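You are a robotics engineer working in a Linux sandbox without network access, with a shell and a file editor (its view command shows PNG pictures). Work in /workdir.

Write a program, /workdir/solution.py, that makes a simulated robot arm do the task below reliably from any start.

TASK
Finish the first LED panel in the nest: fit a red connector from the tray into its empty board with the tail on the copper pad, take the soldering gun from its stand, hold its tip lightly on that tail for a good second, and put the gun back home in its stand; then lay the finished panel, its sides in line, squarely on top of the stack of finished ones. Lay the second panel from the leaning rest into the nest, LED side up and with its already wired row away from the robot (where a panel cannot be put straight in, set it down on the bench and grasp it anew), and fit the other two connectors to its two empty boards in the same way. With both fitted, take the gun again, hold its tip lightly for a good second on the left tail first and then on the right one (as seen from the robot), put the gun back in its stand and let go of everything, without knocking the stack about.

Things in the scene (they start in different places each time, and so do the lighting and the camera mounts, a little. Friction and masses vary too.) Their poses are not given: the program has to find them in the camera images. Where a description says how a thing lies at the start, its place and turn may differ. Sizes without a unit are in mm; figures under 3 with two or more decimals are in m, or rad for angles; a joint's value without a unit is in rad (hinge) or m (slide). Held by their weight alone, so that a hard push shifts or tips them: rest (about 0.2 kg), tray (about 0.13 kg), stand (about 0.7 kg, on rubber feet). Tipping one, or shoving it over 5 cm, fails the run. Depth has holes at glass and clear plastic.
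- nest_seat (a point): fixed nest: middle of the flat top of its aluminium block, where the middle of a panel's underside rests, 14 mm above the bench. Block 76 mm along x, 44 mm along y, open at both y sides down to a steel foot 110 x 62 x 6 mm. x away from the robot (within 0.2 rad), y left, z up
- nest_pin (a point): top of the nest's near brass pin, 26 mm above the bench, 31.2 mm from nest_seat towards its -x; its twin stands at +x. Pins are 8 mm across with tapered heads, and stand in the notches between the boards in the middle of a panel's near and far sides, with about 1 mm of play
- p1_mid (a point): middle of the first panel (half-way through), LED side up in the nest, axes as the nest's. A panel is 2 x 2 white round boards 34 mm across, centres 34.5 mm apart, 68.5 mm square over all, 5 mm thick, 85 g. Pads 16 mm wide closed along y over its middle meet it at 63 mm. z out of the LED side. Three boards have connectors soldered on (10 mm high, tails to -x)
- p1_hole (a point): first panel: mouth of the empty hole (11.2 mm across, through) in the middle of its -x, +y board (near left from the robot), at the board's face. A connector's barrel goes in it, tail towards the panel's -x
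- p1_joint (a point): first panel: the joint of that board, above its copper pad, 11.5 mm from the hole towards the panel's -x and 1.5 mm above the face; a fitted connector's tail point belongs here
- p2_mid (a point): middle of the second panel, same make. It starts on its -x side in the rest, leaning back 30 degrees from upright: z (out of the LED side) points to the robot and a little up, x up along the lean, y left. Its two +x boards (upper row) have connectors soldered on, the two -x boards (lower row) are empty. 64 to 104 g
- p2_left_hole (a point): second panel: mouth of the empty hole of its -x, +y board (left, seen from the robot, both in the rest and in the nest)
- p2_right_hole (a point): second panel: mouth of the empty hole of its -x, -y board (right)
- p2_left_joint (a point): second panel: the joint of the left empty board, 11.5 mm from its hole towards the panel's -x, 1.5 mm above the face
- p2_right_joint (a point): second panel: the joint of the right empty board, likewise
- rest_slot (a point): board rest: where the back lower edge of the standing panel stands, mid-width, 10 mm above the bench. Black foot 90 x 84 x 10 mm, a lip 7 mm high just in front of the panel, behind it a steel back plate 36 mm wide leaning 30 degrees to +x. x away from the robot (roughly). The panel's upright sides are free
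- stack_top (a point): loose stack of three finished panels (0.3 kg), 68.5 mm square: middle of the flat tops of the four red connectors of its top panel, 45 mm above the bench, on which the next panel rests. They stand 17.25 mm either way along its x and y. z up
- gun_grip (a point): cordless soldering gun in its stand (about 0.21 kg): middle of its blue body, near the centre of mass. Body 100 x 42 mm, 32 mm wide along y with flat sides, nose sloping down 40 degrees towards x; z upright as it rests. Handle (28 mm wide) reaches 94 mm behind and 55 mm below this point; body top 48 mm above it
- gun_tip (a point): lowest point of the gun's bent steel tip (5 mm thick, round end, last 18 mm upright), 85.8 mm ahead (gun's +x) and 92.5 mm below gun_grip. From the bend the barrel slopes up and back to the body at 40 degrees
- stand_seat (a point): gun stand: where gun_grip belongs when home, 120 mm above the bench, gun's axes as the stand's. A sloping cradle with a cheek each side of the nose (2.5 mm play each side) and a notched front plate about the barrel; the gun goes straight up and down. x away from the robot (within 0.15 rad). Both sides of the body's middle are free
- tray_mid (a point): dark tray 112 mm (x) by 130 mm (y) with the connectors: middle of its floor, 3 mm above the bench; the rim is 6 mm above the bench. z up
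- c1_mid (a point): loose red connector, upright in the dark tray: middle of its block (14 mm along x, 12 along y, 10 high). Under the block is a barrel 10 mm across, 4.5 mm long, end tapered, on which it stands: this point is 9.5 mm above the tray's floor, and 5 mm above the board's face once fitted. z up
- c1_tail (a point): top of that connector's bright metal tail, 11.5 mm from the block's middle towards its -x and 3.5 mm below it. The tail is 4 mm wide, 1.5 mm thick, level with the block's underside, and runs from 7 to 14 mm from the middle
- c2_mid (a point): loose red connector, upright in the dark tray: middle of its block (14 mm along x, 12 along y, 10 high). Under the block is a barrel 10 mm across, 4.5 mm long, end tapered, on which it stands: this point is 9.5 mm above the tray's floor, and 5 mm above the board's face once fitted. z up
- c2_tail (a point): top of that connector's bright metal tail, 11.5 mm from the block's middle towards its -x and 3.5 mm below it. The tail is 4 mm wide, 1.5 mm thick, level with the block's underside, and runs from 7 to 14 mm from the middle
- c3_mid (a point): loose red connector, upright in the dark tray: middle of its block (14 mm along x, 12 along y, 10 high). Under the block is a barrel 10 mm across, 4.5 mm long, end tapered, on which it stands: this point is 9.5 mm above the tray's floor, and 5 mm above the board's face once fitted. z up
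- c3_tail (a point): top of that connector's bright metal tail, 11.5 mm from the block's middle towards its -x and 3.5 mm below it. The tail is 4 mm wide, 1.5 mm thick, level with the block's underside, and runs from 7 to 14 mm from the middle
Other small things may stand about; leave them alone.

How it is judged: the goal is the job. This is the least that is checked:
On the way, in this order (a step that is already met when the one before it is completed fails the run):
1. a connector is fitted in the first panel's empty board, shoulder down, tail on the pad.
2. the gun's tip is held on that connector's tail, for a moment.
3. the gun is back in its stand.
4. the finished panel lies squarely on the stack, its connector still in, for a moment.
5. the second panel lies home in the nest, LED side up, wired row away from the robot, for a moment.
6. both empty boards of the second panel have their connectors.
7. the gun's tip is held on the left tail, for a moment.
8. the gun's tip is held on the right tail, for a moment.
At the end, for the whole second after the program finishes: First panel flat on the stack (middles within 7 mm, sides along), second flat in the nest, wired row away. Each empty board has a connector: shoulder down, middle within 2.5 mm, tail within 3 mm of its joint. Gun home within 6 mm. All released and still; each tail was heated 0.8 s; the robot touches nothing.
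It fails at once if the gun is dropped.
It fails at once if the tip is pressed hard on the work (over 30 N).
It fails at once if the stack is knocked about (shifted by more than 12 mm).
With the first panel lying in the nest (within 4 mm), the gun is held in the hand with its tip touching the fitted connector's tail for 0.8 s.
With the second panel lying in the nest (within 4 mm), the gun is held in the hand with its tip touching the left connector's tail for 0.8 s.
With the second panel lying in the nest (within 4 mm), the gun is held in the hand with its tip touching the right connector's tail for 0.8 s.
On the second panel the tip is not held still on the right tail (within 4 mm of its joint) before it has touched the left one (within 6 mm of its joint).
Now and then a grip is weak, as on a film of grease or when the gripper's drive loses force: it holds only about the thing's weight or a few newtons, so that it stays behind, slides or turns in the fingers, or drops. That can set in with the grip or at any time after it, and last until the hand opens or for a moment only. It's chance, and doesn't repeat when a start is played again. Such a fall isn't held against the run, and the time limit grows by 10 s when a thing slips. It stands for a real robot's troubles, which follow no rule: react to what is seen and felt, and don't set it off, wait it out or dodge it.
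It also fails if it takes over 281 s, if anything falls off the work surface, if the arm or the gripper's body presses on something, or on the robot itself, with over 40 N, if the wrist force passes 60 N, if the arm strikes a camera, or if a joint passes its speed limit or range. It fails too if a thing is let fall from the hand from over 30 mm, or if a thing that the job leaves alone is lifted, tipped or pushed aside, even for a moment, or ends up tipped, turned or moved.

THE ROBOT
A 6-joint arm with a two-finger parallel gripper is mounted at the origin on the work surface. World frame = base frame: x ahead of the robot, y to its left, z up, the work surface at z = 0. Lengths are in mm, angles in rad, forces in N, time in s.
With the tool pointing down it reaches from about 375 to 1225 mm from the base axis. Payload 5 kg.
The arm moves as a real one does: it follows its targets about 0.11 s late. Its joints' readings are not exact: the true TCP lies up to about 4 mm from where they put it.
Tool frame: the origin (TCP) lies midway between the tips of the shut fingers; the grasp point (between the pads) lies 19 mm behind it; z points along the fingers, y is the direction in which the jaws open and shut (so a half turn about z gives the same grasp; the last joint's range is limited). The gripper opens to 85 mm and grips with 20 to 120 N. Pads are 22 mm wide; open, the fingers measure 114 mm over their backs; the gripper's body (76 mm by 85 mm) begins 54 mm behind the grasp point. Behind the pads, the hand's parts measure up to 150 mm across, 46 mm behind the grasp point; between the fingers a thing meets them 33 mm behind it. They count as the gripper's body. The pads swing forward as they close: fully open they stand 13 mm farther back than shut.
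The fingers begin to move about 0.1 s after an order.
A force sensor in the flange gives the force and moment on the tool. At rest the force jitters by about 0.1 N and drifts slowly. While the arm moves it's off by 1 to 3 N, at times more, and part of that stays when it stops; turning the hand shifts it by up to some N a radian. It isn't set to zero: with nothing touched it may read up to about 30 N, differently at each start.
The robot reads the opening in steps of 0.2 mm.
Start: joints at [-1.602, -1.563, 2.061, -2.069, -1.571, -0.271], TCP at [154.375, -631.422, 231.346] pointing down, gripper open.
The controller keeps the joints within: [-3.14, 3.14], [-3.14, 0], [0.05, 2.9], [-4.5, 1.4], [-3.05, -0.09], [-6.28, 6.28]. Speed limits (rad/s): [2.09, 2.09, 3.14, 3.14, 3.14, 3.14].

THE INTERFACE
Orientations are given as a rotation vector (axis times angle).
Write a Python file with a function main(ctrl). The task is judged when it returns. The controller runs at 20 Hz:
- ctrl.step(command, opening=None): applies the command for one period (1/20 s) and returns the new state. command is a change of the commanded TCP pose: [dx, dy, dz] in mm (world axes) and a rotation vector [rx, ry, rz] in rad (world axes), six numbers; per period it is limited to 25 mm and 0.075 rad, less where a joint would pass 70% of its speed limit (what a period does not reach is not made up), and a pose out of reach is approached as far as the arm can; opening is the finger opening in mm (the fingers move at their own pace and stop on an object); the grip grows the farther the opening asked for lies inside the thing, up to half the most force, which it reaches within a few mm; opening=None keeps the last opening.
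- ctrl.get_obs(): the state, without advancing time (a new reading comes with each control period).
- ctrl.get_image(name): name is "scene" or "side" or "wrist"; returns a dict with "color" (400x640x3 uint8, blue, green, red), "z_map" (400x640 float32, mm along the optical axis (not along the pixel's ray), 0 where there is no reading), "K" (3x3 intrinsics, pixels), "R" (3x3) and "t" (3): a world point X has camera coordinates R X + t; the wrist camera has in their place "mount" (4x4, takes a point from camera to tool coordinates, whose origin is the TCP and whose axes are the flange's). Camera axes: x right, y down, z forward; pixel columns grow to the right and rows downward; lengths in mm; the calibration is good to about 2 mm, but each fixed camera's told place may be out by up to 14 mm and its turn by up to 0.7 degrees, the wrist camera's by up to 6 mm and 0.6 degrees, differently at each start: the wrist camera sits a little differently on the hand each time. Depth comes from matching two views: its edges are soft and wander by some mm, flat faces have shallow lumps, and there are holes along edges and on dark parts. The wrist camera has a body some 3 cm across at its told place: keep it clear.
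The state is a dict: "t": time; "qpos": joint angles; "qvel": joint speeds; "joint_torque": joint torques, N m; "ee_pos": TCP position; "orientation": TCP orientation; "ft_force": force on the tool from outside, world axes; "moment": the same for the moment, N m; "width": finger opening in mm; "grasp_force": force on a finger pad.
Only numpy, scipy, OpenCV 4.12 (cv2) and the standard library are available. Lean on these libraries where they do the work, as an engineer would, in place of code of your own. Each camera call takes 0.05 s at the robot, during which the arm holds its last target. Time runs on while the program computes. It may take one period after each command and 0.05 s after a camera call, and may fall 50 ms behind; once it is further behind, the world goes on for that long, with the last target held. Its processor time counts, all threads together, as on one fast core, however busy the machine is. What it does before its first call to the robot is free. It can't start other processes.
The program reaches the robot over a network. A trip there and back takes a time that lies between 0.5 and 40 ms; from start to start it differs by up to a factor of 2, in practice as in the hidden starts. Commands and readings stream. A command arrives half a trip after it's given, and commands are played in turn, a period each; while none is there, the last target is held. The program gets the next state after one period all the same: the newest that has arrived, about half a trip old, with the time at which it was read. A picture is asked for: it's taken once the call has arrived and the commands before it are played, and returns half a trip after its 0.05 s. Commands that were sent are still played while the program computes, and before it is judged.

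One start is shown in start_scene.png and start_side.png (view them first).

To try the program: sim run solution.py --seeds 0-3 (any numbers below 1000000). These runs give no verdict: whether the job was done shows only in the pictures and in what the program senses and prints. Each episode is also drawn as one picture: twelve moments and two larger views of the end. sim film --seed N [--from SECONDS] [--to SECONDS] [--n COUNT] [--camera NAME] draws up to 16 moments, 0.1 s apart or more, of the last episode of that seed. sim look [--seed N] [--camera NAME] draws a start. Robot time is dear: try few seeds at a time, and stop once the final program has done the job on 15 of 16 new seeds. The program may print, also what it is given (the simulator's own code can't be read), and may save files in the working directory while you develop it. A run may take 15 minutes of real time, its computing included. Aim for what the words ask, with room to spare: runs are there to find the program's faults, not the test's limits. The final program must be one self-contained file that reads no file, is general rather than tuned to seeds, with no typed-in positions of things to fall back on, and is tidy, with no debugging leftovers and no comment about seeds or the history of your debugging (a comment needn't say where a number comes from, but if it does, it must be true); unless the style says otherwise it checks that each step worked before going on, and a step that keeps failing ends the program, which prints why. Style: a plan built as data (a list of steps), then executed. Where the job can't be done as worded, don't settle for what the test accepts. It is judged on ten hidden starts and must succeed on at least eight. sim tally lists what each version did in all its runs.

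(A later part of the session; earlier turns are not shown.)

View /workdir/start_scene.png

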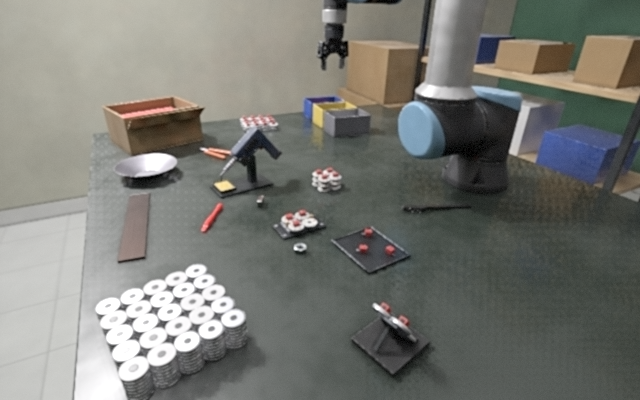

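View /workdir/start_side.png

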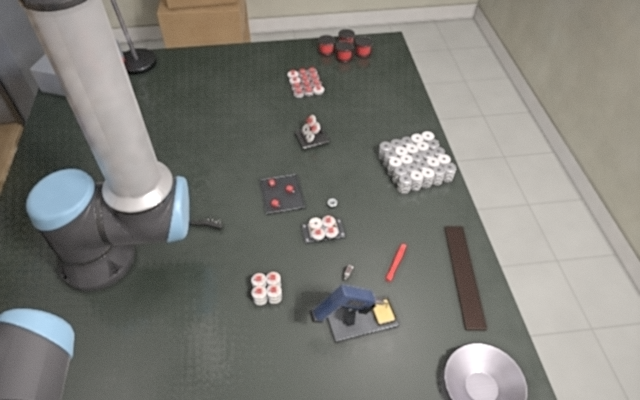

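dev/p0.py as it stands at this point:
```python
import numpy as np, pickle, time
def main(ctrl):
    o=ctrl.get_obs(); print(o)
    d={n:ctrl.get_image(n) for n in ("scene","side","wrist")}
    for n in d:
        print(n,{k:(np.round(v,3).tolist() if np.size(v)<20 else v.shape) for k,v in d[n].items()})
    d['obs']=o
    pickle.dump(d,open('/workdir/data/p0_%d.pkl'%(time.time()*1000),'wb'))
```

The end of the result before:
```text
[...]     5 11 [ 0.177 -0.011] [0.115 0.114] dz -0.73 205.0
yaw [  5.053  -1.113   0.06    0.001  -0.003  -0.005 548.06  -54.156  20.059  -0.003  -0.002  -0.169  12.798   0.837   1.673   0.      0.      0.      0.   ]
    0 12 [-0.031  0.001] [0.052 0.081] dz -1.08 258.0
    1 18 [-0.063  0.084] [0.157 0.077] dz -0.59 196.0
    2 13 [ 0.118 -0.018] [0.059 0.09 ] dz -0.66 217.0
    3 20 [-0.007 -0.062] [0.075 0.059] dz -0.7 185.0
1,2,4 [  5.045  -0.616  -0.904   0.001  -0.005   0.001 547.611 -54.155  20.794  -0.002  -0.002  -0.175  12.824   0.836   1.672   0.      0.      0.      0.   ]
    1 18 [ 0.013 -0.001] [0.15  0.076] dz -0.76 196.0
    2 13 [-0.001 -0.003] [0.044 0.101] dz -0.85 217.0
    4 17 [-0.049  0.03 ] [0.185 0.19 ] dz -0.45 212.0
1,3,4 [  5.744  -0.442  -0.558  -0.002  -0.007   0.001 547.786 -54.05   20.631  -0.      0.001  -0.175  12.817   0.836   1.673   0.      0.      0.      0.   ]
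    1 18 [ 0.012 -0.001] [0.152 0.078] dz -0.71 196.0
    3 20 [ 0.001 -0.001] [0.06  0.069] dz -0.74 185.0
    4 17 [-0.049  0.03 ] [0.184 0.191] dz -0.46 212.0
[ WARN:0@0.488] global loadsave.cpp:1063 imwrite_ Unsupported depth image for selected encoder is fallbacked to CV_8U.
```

```bash
cd /workdir; sed -i '/print/d' dev/p0.py; cat > dev/p0.py <<'E'
import numpy as np, pickle, time
def main(ctrl):
    d={n:ctrl.get_image(n) for n in ("scene","side","wrist")};d['obs']=ctrl.get_obs()
    pickle.dump(d,open('/workdir/data/p0_%d.pkl'%(time.time()*1000),'wb'))
E
sim run dev/p0.py --seeds 2-15 | tail -1
cat > dev/p2.py <<'E'
import numpy as np, pickle, time
from scipy.spatial.transform import Rotation as Rot
DOWN=np.diag([1.,-1,-1])
def main(ctrl):
    o=ctrl.get_obs()
    S={'p':o['ee_pos'].copy(),'R':Rot.from_rotvec(o['orientation']).as_matrix()}
    def step(p,R,w=None):
        o=ctrl.step(np.r_[p-S['p'],Rot.from_matrix(R@S['R'].T).as_rotvec()],w);S['p']=p;S['R']=R;return o
    def move(p,R,w=None):
        p=np.array(p,float);p0,R0=S['p'],S['R'];rv=Rot.from_matrix(R@R0.T).as_rotvec()
        d=np.linalg.norm(p-p0);a=np.linalg.norm(rv)
        T=max(d/400*1.6,a/1.3*1.6,np.sqrt(d/250),np.sqrt(a/1.0),.2);n=int(np.ceil(T*20))
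        for i in range(1,n+1):
            s=.5-.5*np.cos(np.pi*i/n);step(p0+s*(p-p0),Rot.from_rotvec(s*rv).as_matrix()@R0,w)
        e=[]
        for i in range(8):o=step(p,R,w);e.append(np.linalg.norm(o['ee_pos']-p))
        print('settle',np.round(e,2))
        return o
    move([440,-60,260],DOWN)
    move([440,-60,25],DOWN,12)
    for w,z in((12,7),(66,0),(85,-6)):
        move([440,-60,z+3],DOWN,w)
        o=move([440,-60,z],DOWN,w);f0=o['ft_force'];L=[]
        for i in range(80):
            o=step(S['p']-[0,0,.2],DOWN);L.append((S['p'][2],o['ee_pos'][2],*(o['ft_force']-f0)))
            if L[-1][4]>3:break
        for i in range(5):o=step(S['p'],DOWN);L.append((S['p'][2],o['ee_pos'][2],*(o['ft_force']-f0)))
        L=np.array(L);print(w,o['width'],'free',L[:-10,2:].mean(0),L[:-10,2:].std(0),abs(L[:-10,2:]).max(0));print(np.round(L[-11:],2))
        move(S['p']+[0,0,6],DOWN)
    move([440,-60,40],DOWN)
    print([round(step(S['p'],DOWN,20)['width'],1) for i in range(20)])
E
sim run dev/p2.py --seeds 0
```

```text
14 run
seed 0: ran (18.36 s)
  peaks (forces smoothed over 0.04 s; joint_speed as a share of its limit): {'wrist_N': 41.29, 'joint_speed': 0.37}
  printed:
    settle [2.   0.81 0.29 0.09 0.02 0.01 0.   0.  ]
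    settle [4.59 1.73 0.63 0.24 0.12 0.06 0.04 0.02]
    settle [3.55 1.44 0.53 0.18 0.08 0.04 0.02 0.01]
    settle [0.96 0.4  0.14 0.05 0.02 0.01 0.   0.  ]
    12 11.988 free [0.07786014 0.11802449 0.02999642] [0.16016853 0.17023068 0.18954648] [0.33234724 0.42295016 0.42133932]
    [[  2.     2.48  -0.16   0.29   0.42]
     [  1.8    2.28  -0.24   0.44   0.19]
     [  1.6    2.08  -0.15   0.38   0.18]
     [  1.4    1.88  -0.34   0.23   0.12]
     [  1.2    1.68  -0.58   0.43   0.06]
     [  1.     1.49  -2.11   0.57   5.76]
     [  1.     1.39 -11.08   4.83  26.18]
     [  1.     1.35 -15.33   6.82  35.42]
     [  1.     1.35 -16.47   7.2   36.99]
     [  1.     1.35 -16.29   6.78  36.84]
     [  1.     1.35 -16.25   6.77  36.64]]
    settle [1.89 0.78 0.28 0.1  0.06 0.02 0.02 0.01]
    settle [1.28 0.53 0.19 0.07 0.03 0.01 0.   0.  ]
    settle [0.96 0.4  0.14 0.05 0.02 0.01 0.   0.  ]
    66 65.93400000000001 free [ 0.32973347  0.06818726 -0.04470017] [0.19736867 0.23944572 0.22050271] [0.61648867 0.51604596 0.61863548]
    [[-5.000e+00 -4.520e+00  4.100e-01  5.200e-01  1.100e-01]
     [-5.200e+00 -4.720e+00  4.400e-01  2.500e-01 -1.800e-01]
     [-5.400e+00 -4.920e+00  5.600e-01  3.700e-01 -2.000e-02]
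     [-5.600e+00 -5.120e+00  5.800e-01  5.200e-01  1.600e-01]
     [-5.800e+00 -5.320e+00  2.000e-01  7.000e-02  1.580e+00]
     [-6.000e+00 -5.450e+00 -5.130e+00  3.010e+00  1.450e+01]
     [-6.000e+00 -5.550e+00 -9.500e+00  5.080e+00  2.457e+01]
     [-6.000e+00 -5.610e+00 -1.475e+01  7.520e+00  3.583e+01]
     [-6.000e+00 -5.610e+00 -1.561e+01  7.950e+00  3.802e+01]
     [-6.000e+00 -5.610e+00 -1.578e+01  7.790e+00  3.817e+01]
     [-6.000e+00 -5.610e+00 -1.560e+01  7.690e+00  3.761e+01]]
    settle [1.88 0.78 0.28 0.09 0.06 0.03 0.01 0.01]
    settle [0.96 0.4  0.15 0.05 0.02 0.01 0.01 0.  ]
    settle [0.96 0.4  0.14 0.05 0.02 0.01 0.01 0.  ]
    85 85.02600000000001 free [-0.45893683 -0.12585181  0.07727049] [0.37864613 0.24442349 0.14554447] [1.19163058 0.54245569 0.54538443]
    [[-11.4  -10.92  -0.86   0.16   0.13]
     [-11.6  -11.12  -0.6    0.31  -0.13]
     [-11.8  -11.32  -0.63  -0.07   0.22]
     [-12.   -11.52  -0.73   0.09   0.27]
     [-12.2  -11.71  -0.68   0.29   0.13]
     [-12.4  -11.86  -5.52   2.06  11.82]
     [-12.4  -11.97  -9.35   4.26  21.38]
     [-12.4  -12.04 -12.08   6.15  28.11]
     [-12.4  -12.06 -13.69   6.77  31.83]
     [-12.4  -12.06 -13.9    6.5   31.84]
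     [-12.4  -12.06 -13.83   6.61  31.41]]
    settle [1.89 0.79 0.28 0.09 0.06 0.02 0.01 0.01]
    settle [4.17 1.61 0.56 0.21 0.11 0.08 0.03 0.02]
    [85.0, 85.0, 81.5, 75.0, 68.2, 61.0, 53.7, 46.0, 38.2, 30.4, 22.4, 20.0, 20.0, 20.0, 20.0, 20.0, 20.0, 20.0, 20.0, 20.0]
seed 0 drawn, picture: /workdir/pics/film_19_0.png
1 run
```

```bash
cd /workdir; cat > dev/sv.py <<'E'
import numpy as np, pickle, glob, cv2,sys
from scipy import ndimage as ndi
np.set_printoptions(precision=1,suppress=True,linewidth=160)
ims=[]
for k,f in enumerate(sorted(glob.glob('data/p0*'))):
    I=pickle.load(open(f,'rb'))['side'];K=I['K'];R=I['R'];t=I['t']
    v,u=np.mgrid[:400,:640];z=I['z_map']
    W=((np.stack([u,v,1+0*u],-1)@np.linalg.inv(K).T)*z[...,None]-t)@R
    rr=np.hypot(W[...,0],W[...,1]);ok=(z>0)&(rr>375)&(rr<1100)&(W[...,0]>0)
    m=ok&(abs(W[...,2])<30);P=W[m][::7];A=np.c_[P[:,:2],np.ones(len(P))];keep=np.ones(len(P),bool)
    for tol in(12,6,4): c=np.linalg.lstsq(A[keep],P[keep,2])[0];keep=abs(A@c-P[:,2])<tol
    h=W[...,2]-W[...,:2]@c[:2]-c[2]
    C=I['color'].astype(np.float32);b,g,r=C[...,0],C[...,1],C[...,2]
    red=(r-np.maximum(g,b)-np.maximum(g-b,0)>18)&ok;white=(C.min(2)>150);blue=(b-r>12)&(b>1.25*r)
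    lab,n=ndi.label(ndi.binary_opening(ndi.binary_closing(ok&(h>10))))
    print('seed',k,c[:2]*1000,c[2])
    for i in range(1,n+1):
        m=lab==i;m&=ok
        if m.sum()<100:continue
        P=W[m];(cx,cy),wh,_=cv2.minAreaRect(P[:,:2].astype(np.float32))
        if red[m].sum()>3 or blue[m].mean()>.2:print('  ',np.array([cx,cy,*sorted(wh),np.percentile(h[m],95),m.sum(),red[m].sum(),100*white[m].mean(),100*blue[m].mean()]))
    lab,n=ndi.label(red&(h<25)&(h>-5))
    print('   red',[tuple(int(a) for a in(*W[lab==i].mean(0)[:2],h[lab==i].mean(),(lab==i).sum())) for i in range(1,n+1) if 400>W[lab==i].mean(0)[1]>80])
    ims.append(cv2.resize(I['color'][110:380,210:430],None,fx=2,fy=1.6))
cv2.imwrite('pics/sv.png',np.vstack([np.hstack(ims[i:i+4]) for i in range(0,16,4)]))
E
python3 dev/sv.py
```

View /workdir/pics/sv.png

```text
seed 0 [-3.8 -2.6] -2.0321617381534276
   [712.7 826.2  16.   46.1  53.3 122.   81.    0.    0. ]
   [769.7 770.6  20.7  50.5  51.4 135.  102.    0.    0. ]
   [607.  647.8  82.5 172.3  18.6 433.  378.   41.3   0. ]
   [624.8 342.9  77.8 138.7  60.5 596.   96.   44.3   0. ]
   [573.  -10.7  74.   90.   24.8 659.  195.   75.9   0. ]
   [ 481.5 -204.4   74.5   93.1   40.8  935.   308.    62.8    0. ]
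   [ 606.3 -295.6  114.9  203.7  155.1 2493.     0.     1.7   34.7]
   [ 153.8 -447.1   61.8  210.6  562.9 4009.     0.    15.3   34.8]
   red [(616, 382, 17, 12), (465, 251, 7, 57), (518, 211, 6, 62), (461, 182, 7, 61)]
seed 1 [-8.7  5.7] -5.03073286036603
   [626.9 672.1 100.7 160.6  20.3 600.  491.   60.7   0. ]
   [542.5 392.6  75.2 129.7  58.4 384.   74.   33.9   0. ]
   [542.  -19.8  75.9  91.3  24.9 614.  208.   80.3   0. ]
   [ 412.9 -162.7   76.    89.3   41.4  844.   287.    66.4    0. ]
   [ 541.8 -263.4  127.3  211.7  154.9 2672.     0.     0.6   30.2]
   [ 182.8 -493.3   44.8  133.1  567.1 4203.     0.     2.7   29.7]
   red [(490, 186, 12, 60), (541, 144, 11, 60), (484, 116, 8, 56)]
seed 2 [10.3  4.9] -12.50505423728068
   [628.6 684.1 105.4 170.5  20.2 723.  374.   86.    0. ]
   [646.8 305.5  77.6 101.6  56.3 505.   64.   64.2   0. ]
   [565.8 -36.8  68.2  81.5  23.9 526.  144.   89.4   0. ]
   [ 505.6 -178.9   75.6   81.6   41.9  803.   294.    67.     0. ]
   [ 596.2 -270.5  119.2  214.6  156.8 2512.     0.     0.5   29.1]
   [ 161.7 -448.2   69.7  207.4  569.  4682.     0.    13.5   24. ]
   red [(656, 377, 18, 2), (651, 373, 18, 1), (471, 194, 6, 34), (532, 165, 10, 25), (484, 126, 7, 40)]
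seed 3 [  5.1 -10.5] -7.194170760961635
   [630.7 658.3 120.5 158.8  19.3 597.  400.   69.7   0. ]
   [578.6 350.1  87.2 128.5  59.  632.   87.   17.7   0. ]
   [567.8  -8.1  79.4  81.4  21.3 613.  151.   81.4   0. ]
   [ 465.9 -102.    76.7   86.5   41.3  801.   249.    64.3    0. ]
   [ 603.  -205.3  124.8  213.9  154.6 2391.     0.    12.3   34.3]
   [ 170.5 -446.    55.   200.5  562.8 4881.     0.    21.2   32.2]
   red [(403, 237, 4, 65), (458, 197, 3, 62), (401, 164, 9, 64)]
seed 4 [4.1 7. ] 5.5240174077300095
   [697.7 836.7  21.6  46.   51.2 105.   68.    0.    0. ]
   [614.4 664.4  98.9 159.6  17.8 494.  368.   80.6   0. ]
   [615.5 351.9  97.5 125.7  53.4 534.   91.   31.8   0. ]
   [577.7  40.   82.2  87.1  26.9 637.  171.   80.4   0. ]
   [ 476.  -138.7   74.    88.6   41.9  790.   270.    74.1    0. ]
   [ 597.2 -235.8  121.4  223.4  155.8 2491.     0.     3.7   34.1]
   [ 149.5 -451.6   67.5  193.4  565.9 4427.     0.     6.1   34.8]
   red [(621, 386, 23, 1), (420, 222, 8, 37), (467, 190, 7, 38), (412, 151, 11, 34)]
seed 5 [-6.1  5.3] 2.173550739052358
   [753.2 786.6  21.2  51.2  56.9 111.   80.    0.    0. ]
   [613.4 677.4  96.  176.6  20.  475.  416.   35.2   0. ]
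   [572.3 634.5  29.2 100.9  15.8 110.   95.   66.4   0. ]
   [577.  336.1  60.9  91.8  55.4 306.   66.   66.    0. ]
   [581.2 -26.2  75.6  80.6  25.7 551.  204.   79.3   0. ]
   [ 562.  -240.   134.2  306.7  146.6 3358.   258.    19.5   18.7]
   red [(579, 398, 8, 20), (411, 227, 4, 83), (467, 200, 3, 77), (420, 153, 10, 83)]
seed 6 [ 9.8 -0.9] -4.655484543200493
   [626.7 684.  105.2 165.5  20.1 669.  581.   20.8   0. ]
   [660.1 296.4  74.1 135.5  53.9 404.   83.   49.    0. ]
   [572.6 -46.5  75.   85.   25.6 633.  165.   33.2   0. ]
   [ 443.8 -170.7   74.4   87.3   41.8  850.   303.    57.8    0. ]
   [ 137.3 -446.8   84.1  253.1  565.4 5116.     0.     4.6   24. ]
   [ 595.7 -305.2  124.   209.3  157.8 2743.     0.     0.    26.6]
   red [(519, 171, 5, 77), (558, 135, 2, 71), (500, 111, 3, 74)]
seed 7 [0.4 0.5] -0.1358669686621968
   [608.3 671.  111.7 155.   21.4 708.  555.   34.2   0. ]
   [585.7 338.8  93.9 118.7  56.4 482.   49.   11.6   0. ]
   [431.3 155.3  35.5  51.2  18.9 108.   56.    0.    0. ]
   [567.5  23.3  68.4  88.4  24.7 552.  167.   79.2   0. ]
   [ 510.7 -147.6   82.8   83.8   41.5  808.   248.    65.3    0. ]
   [ 577.4 -261.7  127.2  215.8  153.6 2918.     0.     3.9   24.6]
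   [ 151.  -459.1   77.8  205.3  566.5 6004.     0.    17.2   22.2]
   red [(594, 372, 23, 1), (586, 340, 21, 1), (437, 221, 6, 69), (485, 191, 4, 60), (425, 147, 13, 68)]
seed 8 [-4.7  8.9] -3.8500959890420376
   [684.9 840.4  30.3  47.8  54.2 136.   85.    0.    0. ]
   [606.9 677.  110.6 159.2  20.4 670.  522.   67.9   0. ]
   [574.5 378.8  85.5 106.   55.2 494.   59.   30.4   0. ]
   [589.7 -32.8  67.6 101.9  24.9 653.  180.   78.4   0. ]
   [ 470.1 -183.4   75.    88.9   40.9  849.   291.    68.4    0. ]
   [ 586.1 -251.4  119.8  212.6  153.1 2529.     0.     1.8   22.2]
   [ 153.5 -447.2   55.1  212.6  562.4 3416.     0.     0.5   35.5]
   red [(427, 163, 5, 44), (483, 124, 7, 47), (433, 88, 9, 37)]
seed 9 [-3.6 -5.4] -2.5962257300616054
   [766.6 775.8  17.6  57.6  53.5 118.   72.    0.    0. ]
   [621.3 641.1 106.3 145.6  21.4 604.  535.   21.9   0. ]
   [529.3 342.6  86.4 135.9  56.8 552.   97.   32.2   0. ]
   [539.3 -15.1  69.1  89.6  23.4 582.  145.   89.3   0. ]
   [ 470.7 -197.6   74.8   89.4   40.8  864.   293.    82.6    0. ]
   [ 155.7 -472.    62.6  193.8  565.5 4073.     0.    26.1   21.3]
   [ 592.1 -316.3  112.9  206.   156.1 2599.     0.     8.8   33. ]
   red [(530, 396, 21, 2), (525, 391, 22, 1), (521, 381, 17, 6), (452, 190, 7, 70), (508, 147, 10, 79), (445, 118, 5, 66)]
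seed 10 [1.8 2.8] 6.126721143249303
   [618.9 664.4  89.  151.3  17.7 310.  298.   67.4   0. ]
   [595.  413.9  84.2 183.9  61.7 530.   88.   39.6   0. ]
   [553.  -19.1  78.3  93.7  27.  664.  179.   80.3   0. ]
   [ 428.5 -214.5   76.2   89.1   41.8  904.   289.    74.3    0. ]
   [ 627.8 -285.2  127.3  200.6  155.5 2518.     0.     4.8   26. ]
   red [(471, 211, 6, 45), (513, 166, 11, 45), (459, 147, 8, 52)]
seed 11 [-5.2  8.1] 3.4900911342621694
   [618.1 686.  107.7 138.6  19.  566.  480.   57.1   0. ]
   [587.1 407.2  90.   95.8  56.7 500.   51.   33.8   0. ]
   [561.8  52.   83.2  89.6  23.7 652.  149.   77.1   0. ]
   [ 549.6 -134.3  196.3  211.4  148.  3075.   235.    20.9    0. ]
   [ 145.4 -445.9   69.   214.   565.4 3665.     0.    12.7   28.8]
   red [(402, 260, 6, 59), (465, 236, 7, 64), (417, 189, 11, 56)]
seed 12 [-0.4 -2.3] -1.9952171585845933
   [590.5 715.7  74.8 114.2  18.4 290.  248.   28.6   0. ]
   [576.5 342.6  86.  114.4  56.1 514.   95.   36.4   0. ]
   [487.1 143.1  45.3  53.8  17.8 150.   77.    0.7   0. ]
   [519.4   0.5  81.4  86.8  26.4 693.  172.   83.7   0. ]
   [ 542.7 -258.6  154.8  282.3  154.  3310.   300.    29.5   27. ]
   [ 146.3 -445.7   66.7  180.3  567.3 3879.     0.    38.3   35.2]
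   red [(479, 224, 3, 74), (535, 178, 7, 82), (486, 138, 12, 84)]
seed 13 [-8.8  1.1] 11.113844553991582
   [692.5 833.4  30.6  64.5  54.2 168.   94.    0.    0. ]
   [612.3 662.7  97.3 157.2  19.  410.  300.   77.3   0. ]
   [546.2 360.1  75.3 133.6  58.3 482.   92.   36.5   0. ]
   [566.   34.8  80.6  85.4  24.4 575.  115.   92.2   0. ]
   [ 420.  -173.    76.5   84.9   41.6  813.   234.    66.9    0. ]
   [ 559.9 -233.8  122.3  205.9  153.6 2424.     0.     0.8   29.6]
   [ 142.8 -454.3   70.5  209.   565.3 4589.     0.     7.5   31.2]
   red [(518, 221, 12, 22), (571, 194, 8, 30), (521, 160, 5, 27)]
seed 14 [ 4.9 -3.2] -9.852745902244893
   [695.3 832.1  29.   46.8  46.6 108.   88.    0.    0. ]
   [757.9 782.6  21.   46.2  48.9 124.  100.    0.    0. ]
   [613.7 656.6 118.3 136.2  20.9 606.  558.   20.8   0. ]
   [634.7 306.9  81.4 116.6  54.  485.   97.   10.3   0. ]
   [581.4 -56.4  78.8  81.6  25.1 613.  199.   81.7   0. ]
   [ 424.8 -156.9   81.    84.8   40.4  810.   301.    72.2    0. ]
   [ 589.5 -280.3  135.7  202.5  154.9 2494.     0.     6.9   30.8]
   [ 129.3 -449.8   83.3  264.4  565.5 5037.     0.    26.5   25.5]
   red [(483, 168, 4, 82), (528, 131, 5, 79), (483, 100, 9, 86)]
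seed 15 [-5.2 -0.1] -1.2089002522599555
   [618.7 665.6 101.2 143.1  20.1 549.  531.   25.3   0. ]
   [571.7 421.1  85.8 129.5  54.6 494.  103.   35.4   0. ]
   [547.1  20.8  72.2 102.6  25.  593.  168.   76.4   0. ]
   [ 520.8 -230.9  107.6  295.1  150.4 3149.   291.    29.3   26.9]
   [ 153.8 -450.2   61.5  192.3  564.2 3973.     0.    32.    31. ]
   red [(468, 255, 7, 80), (527, 232, 4, 75), (475, 187, 4, 86)]
```

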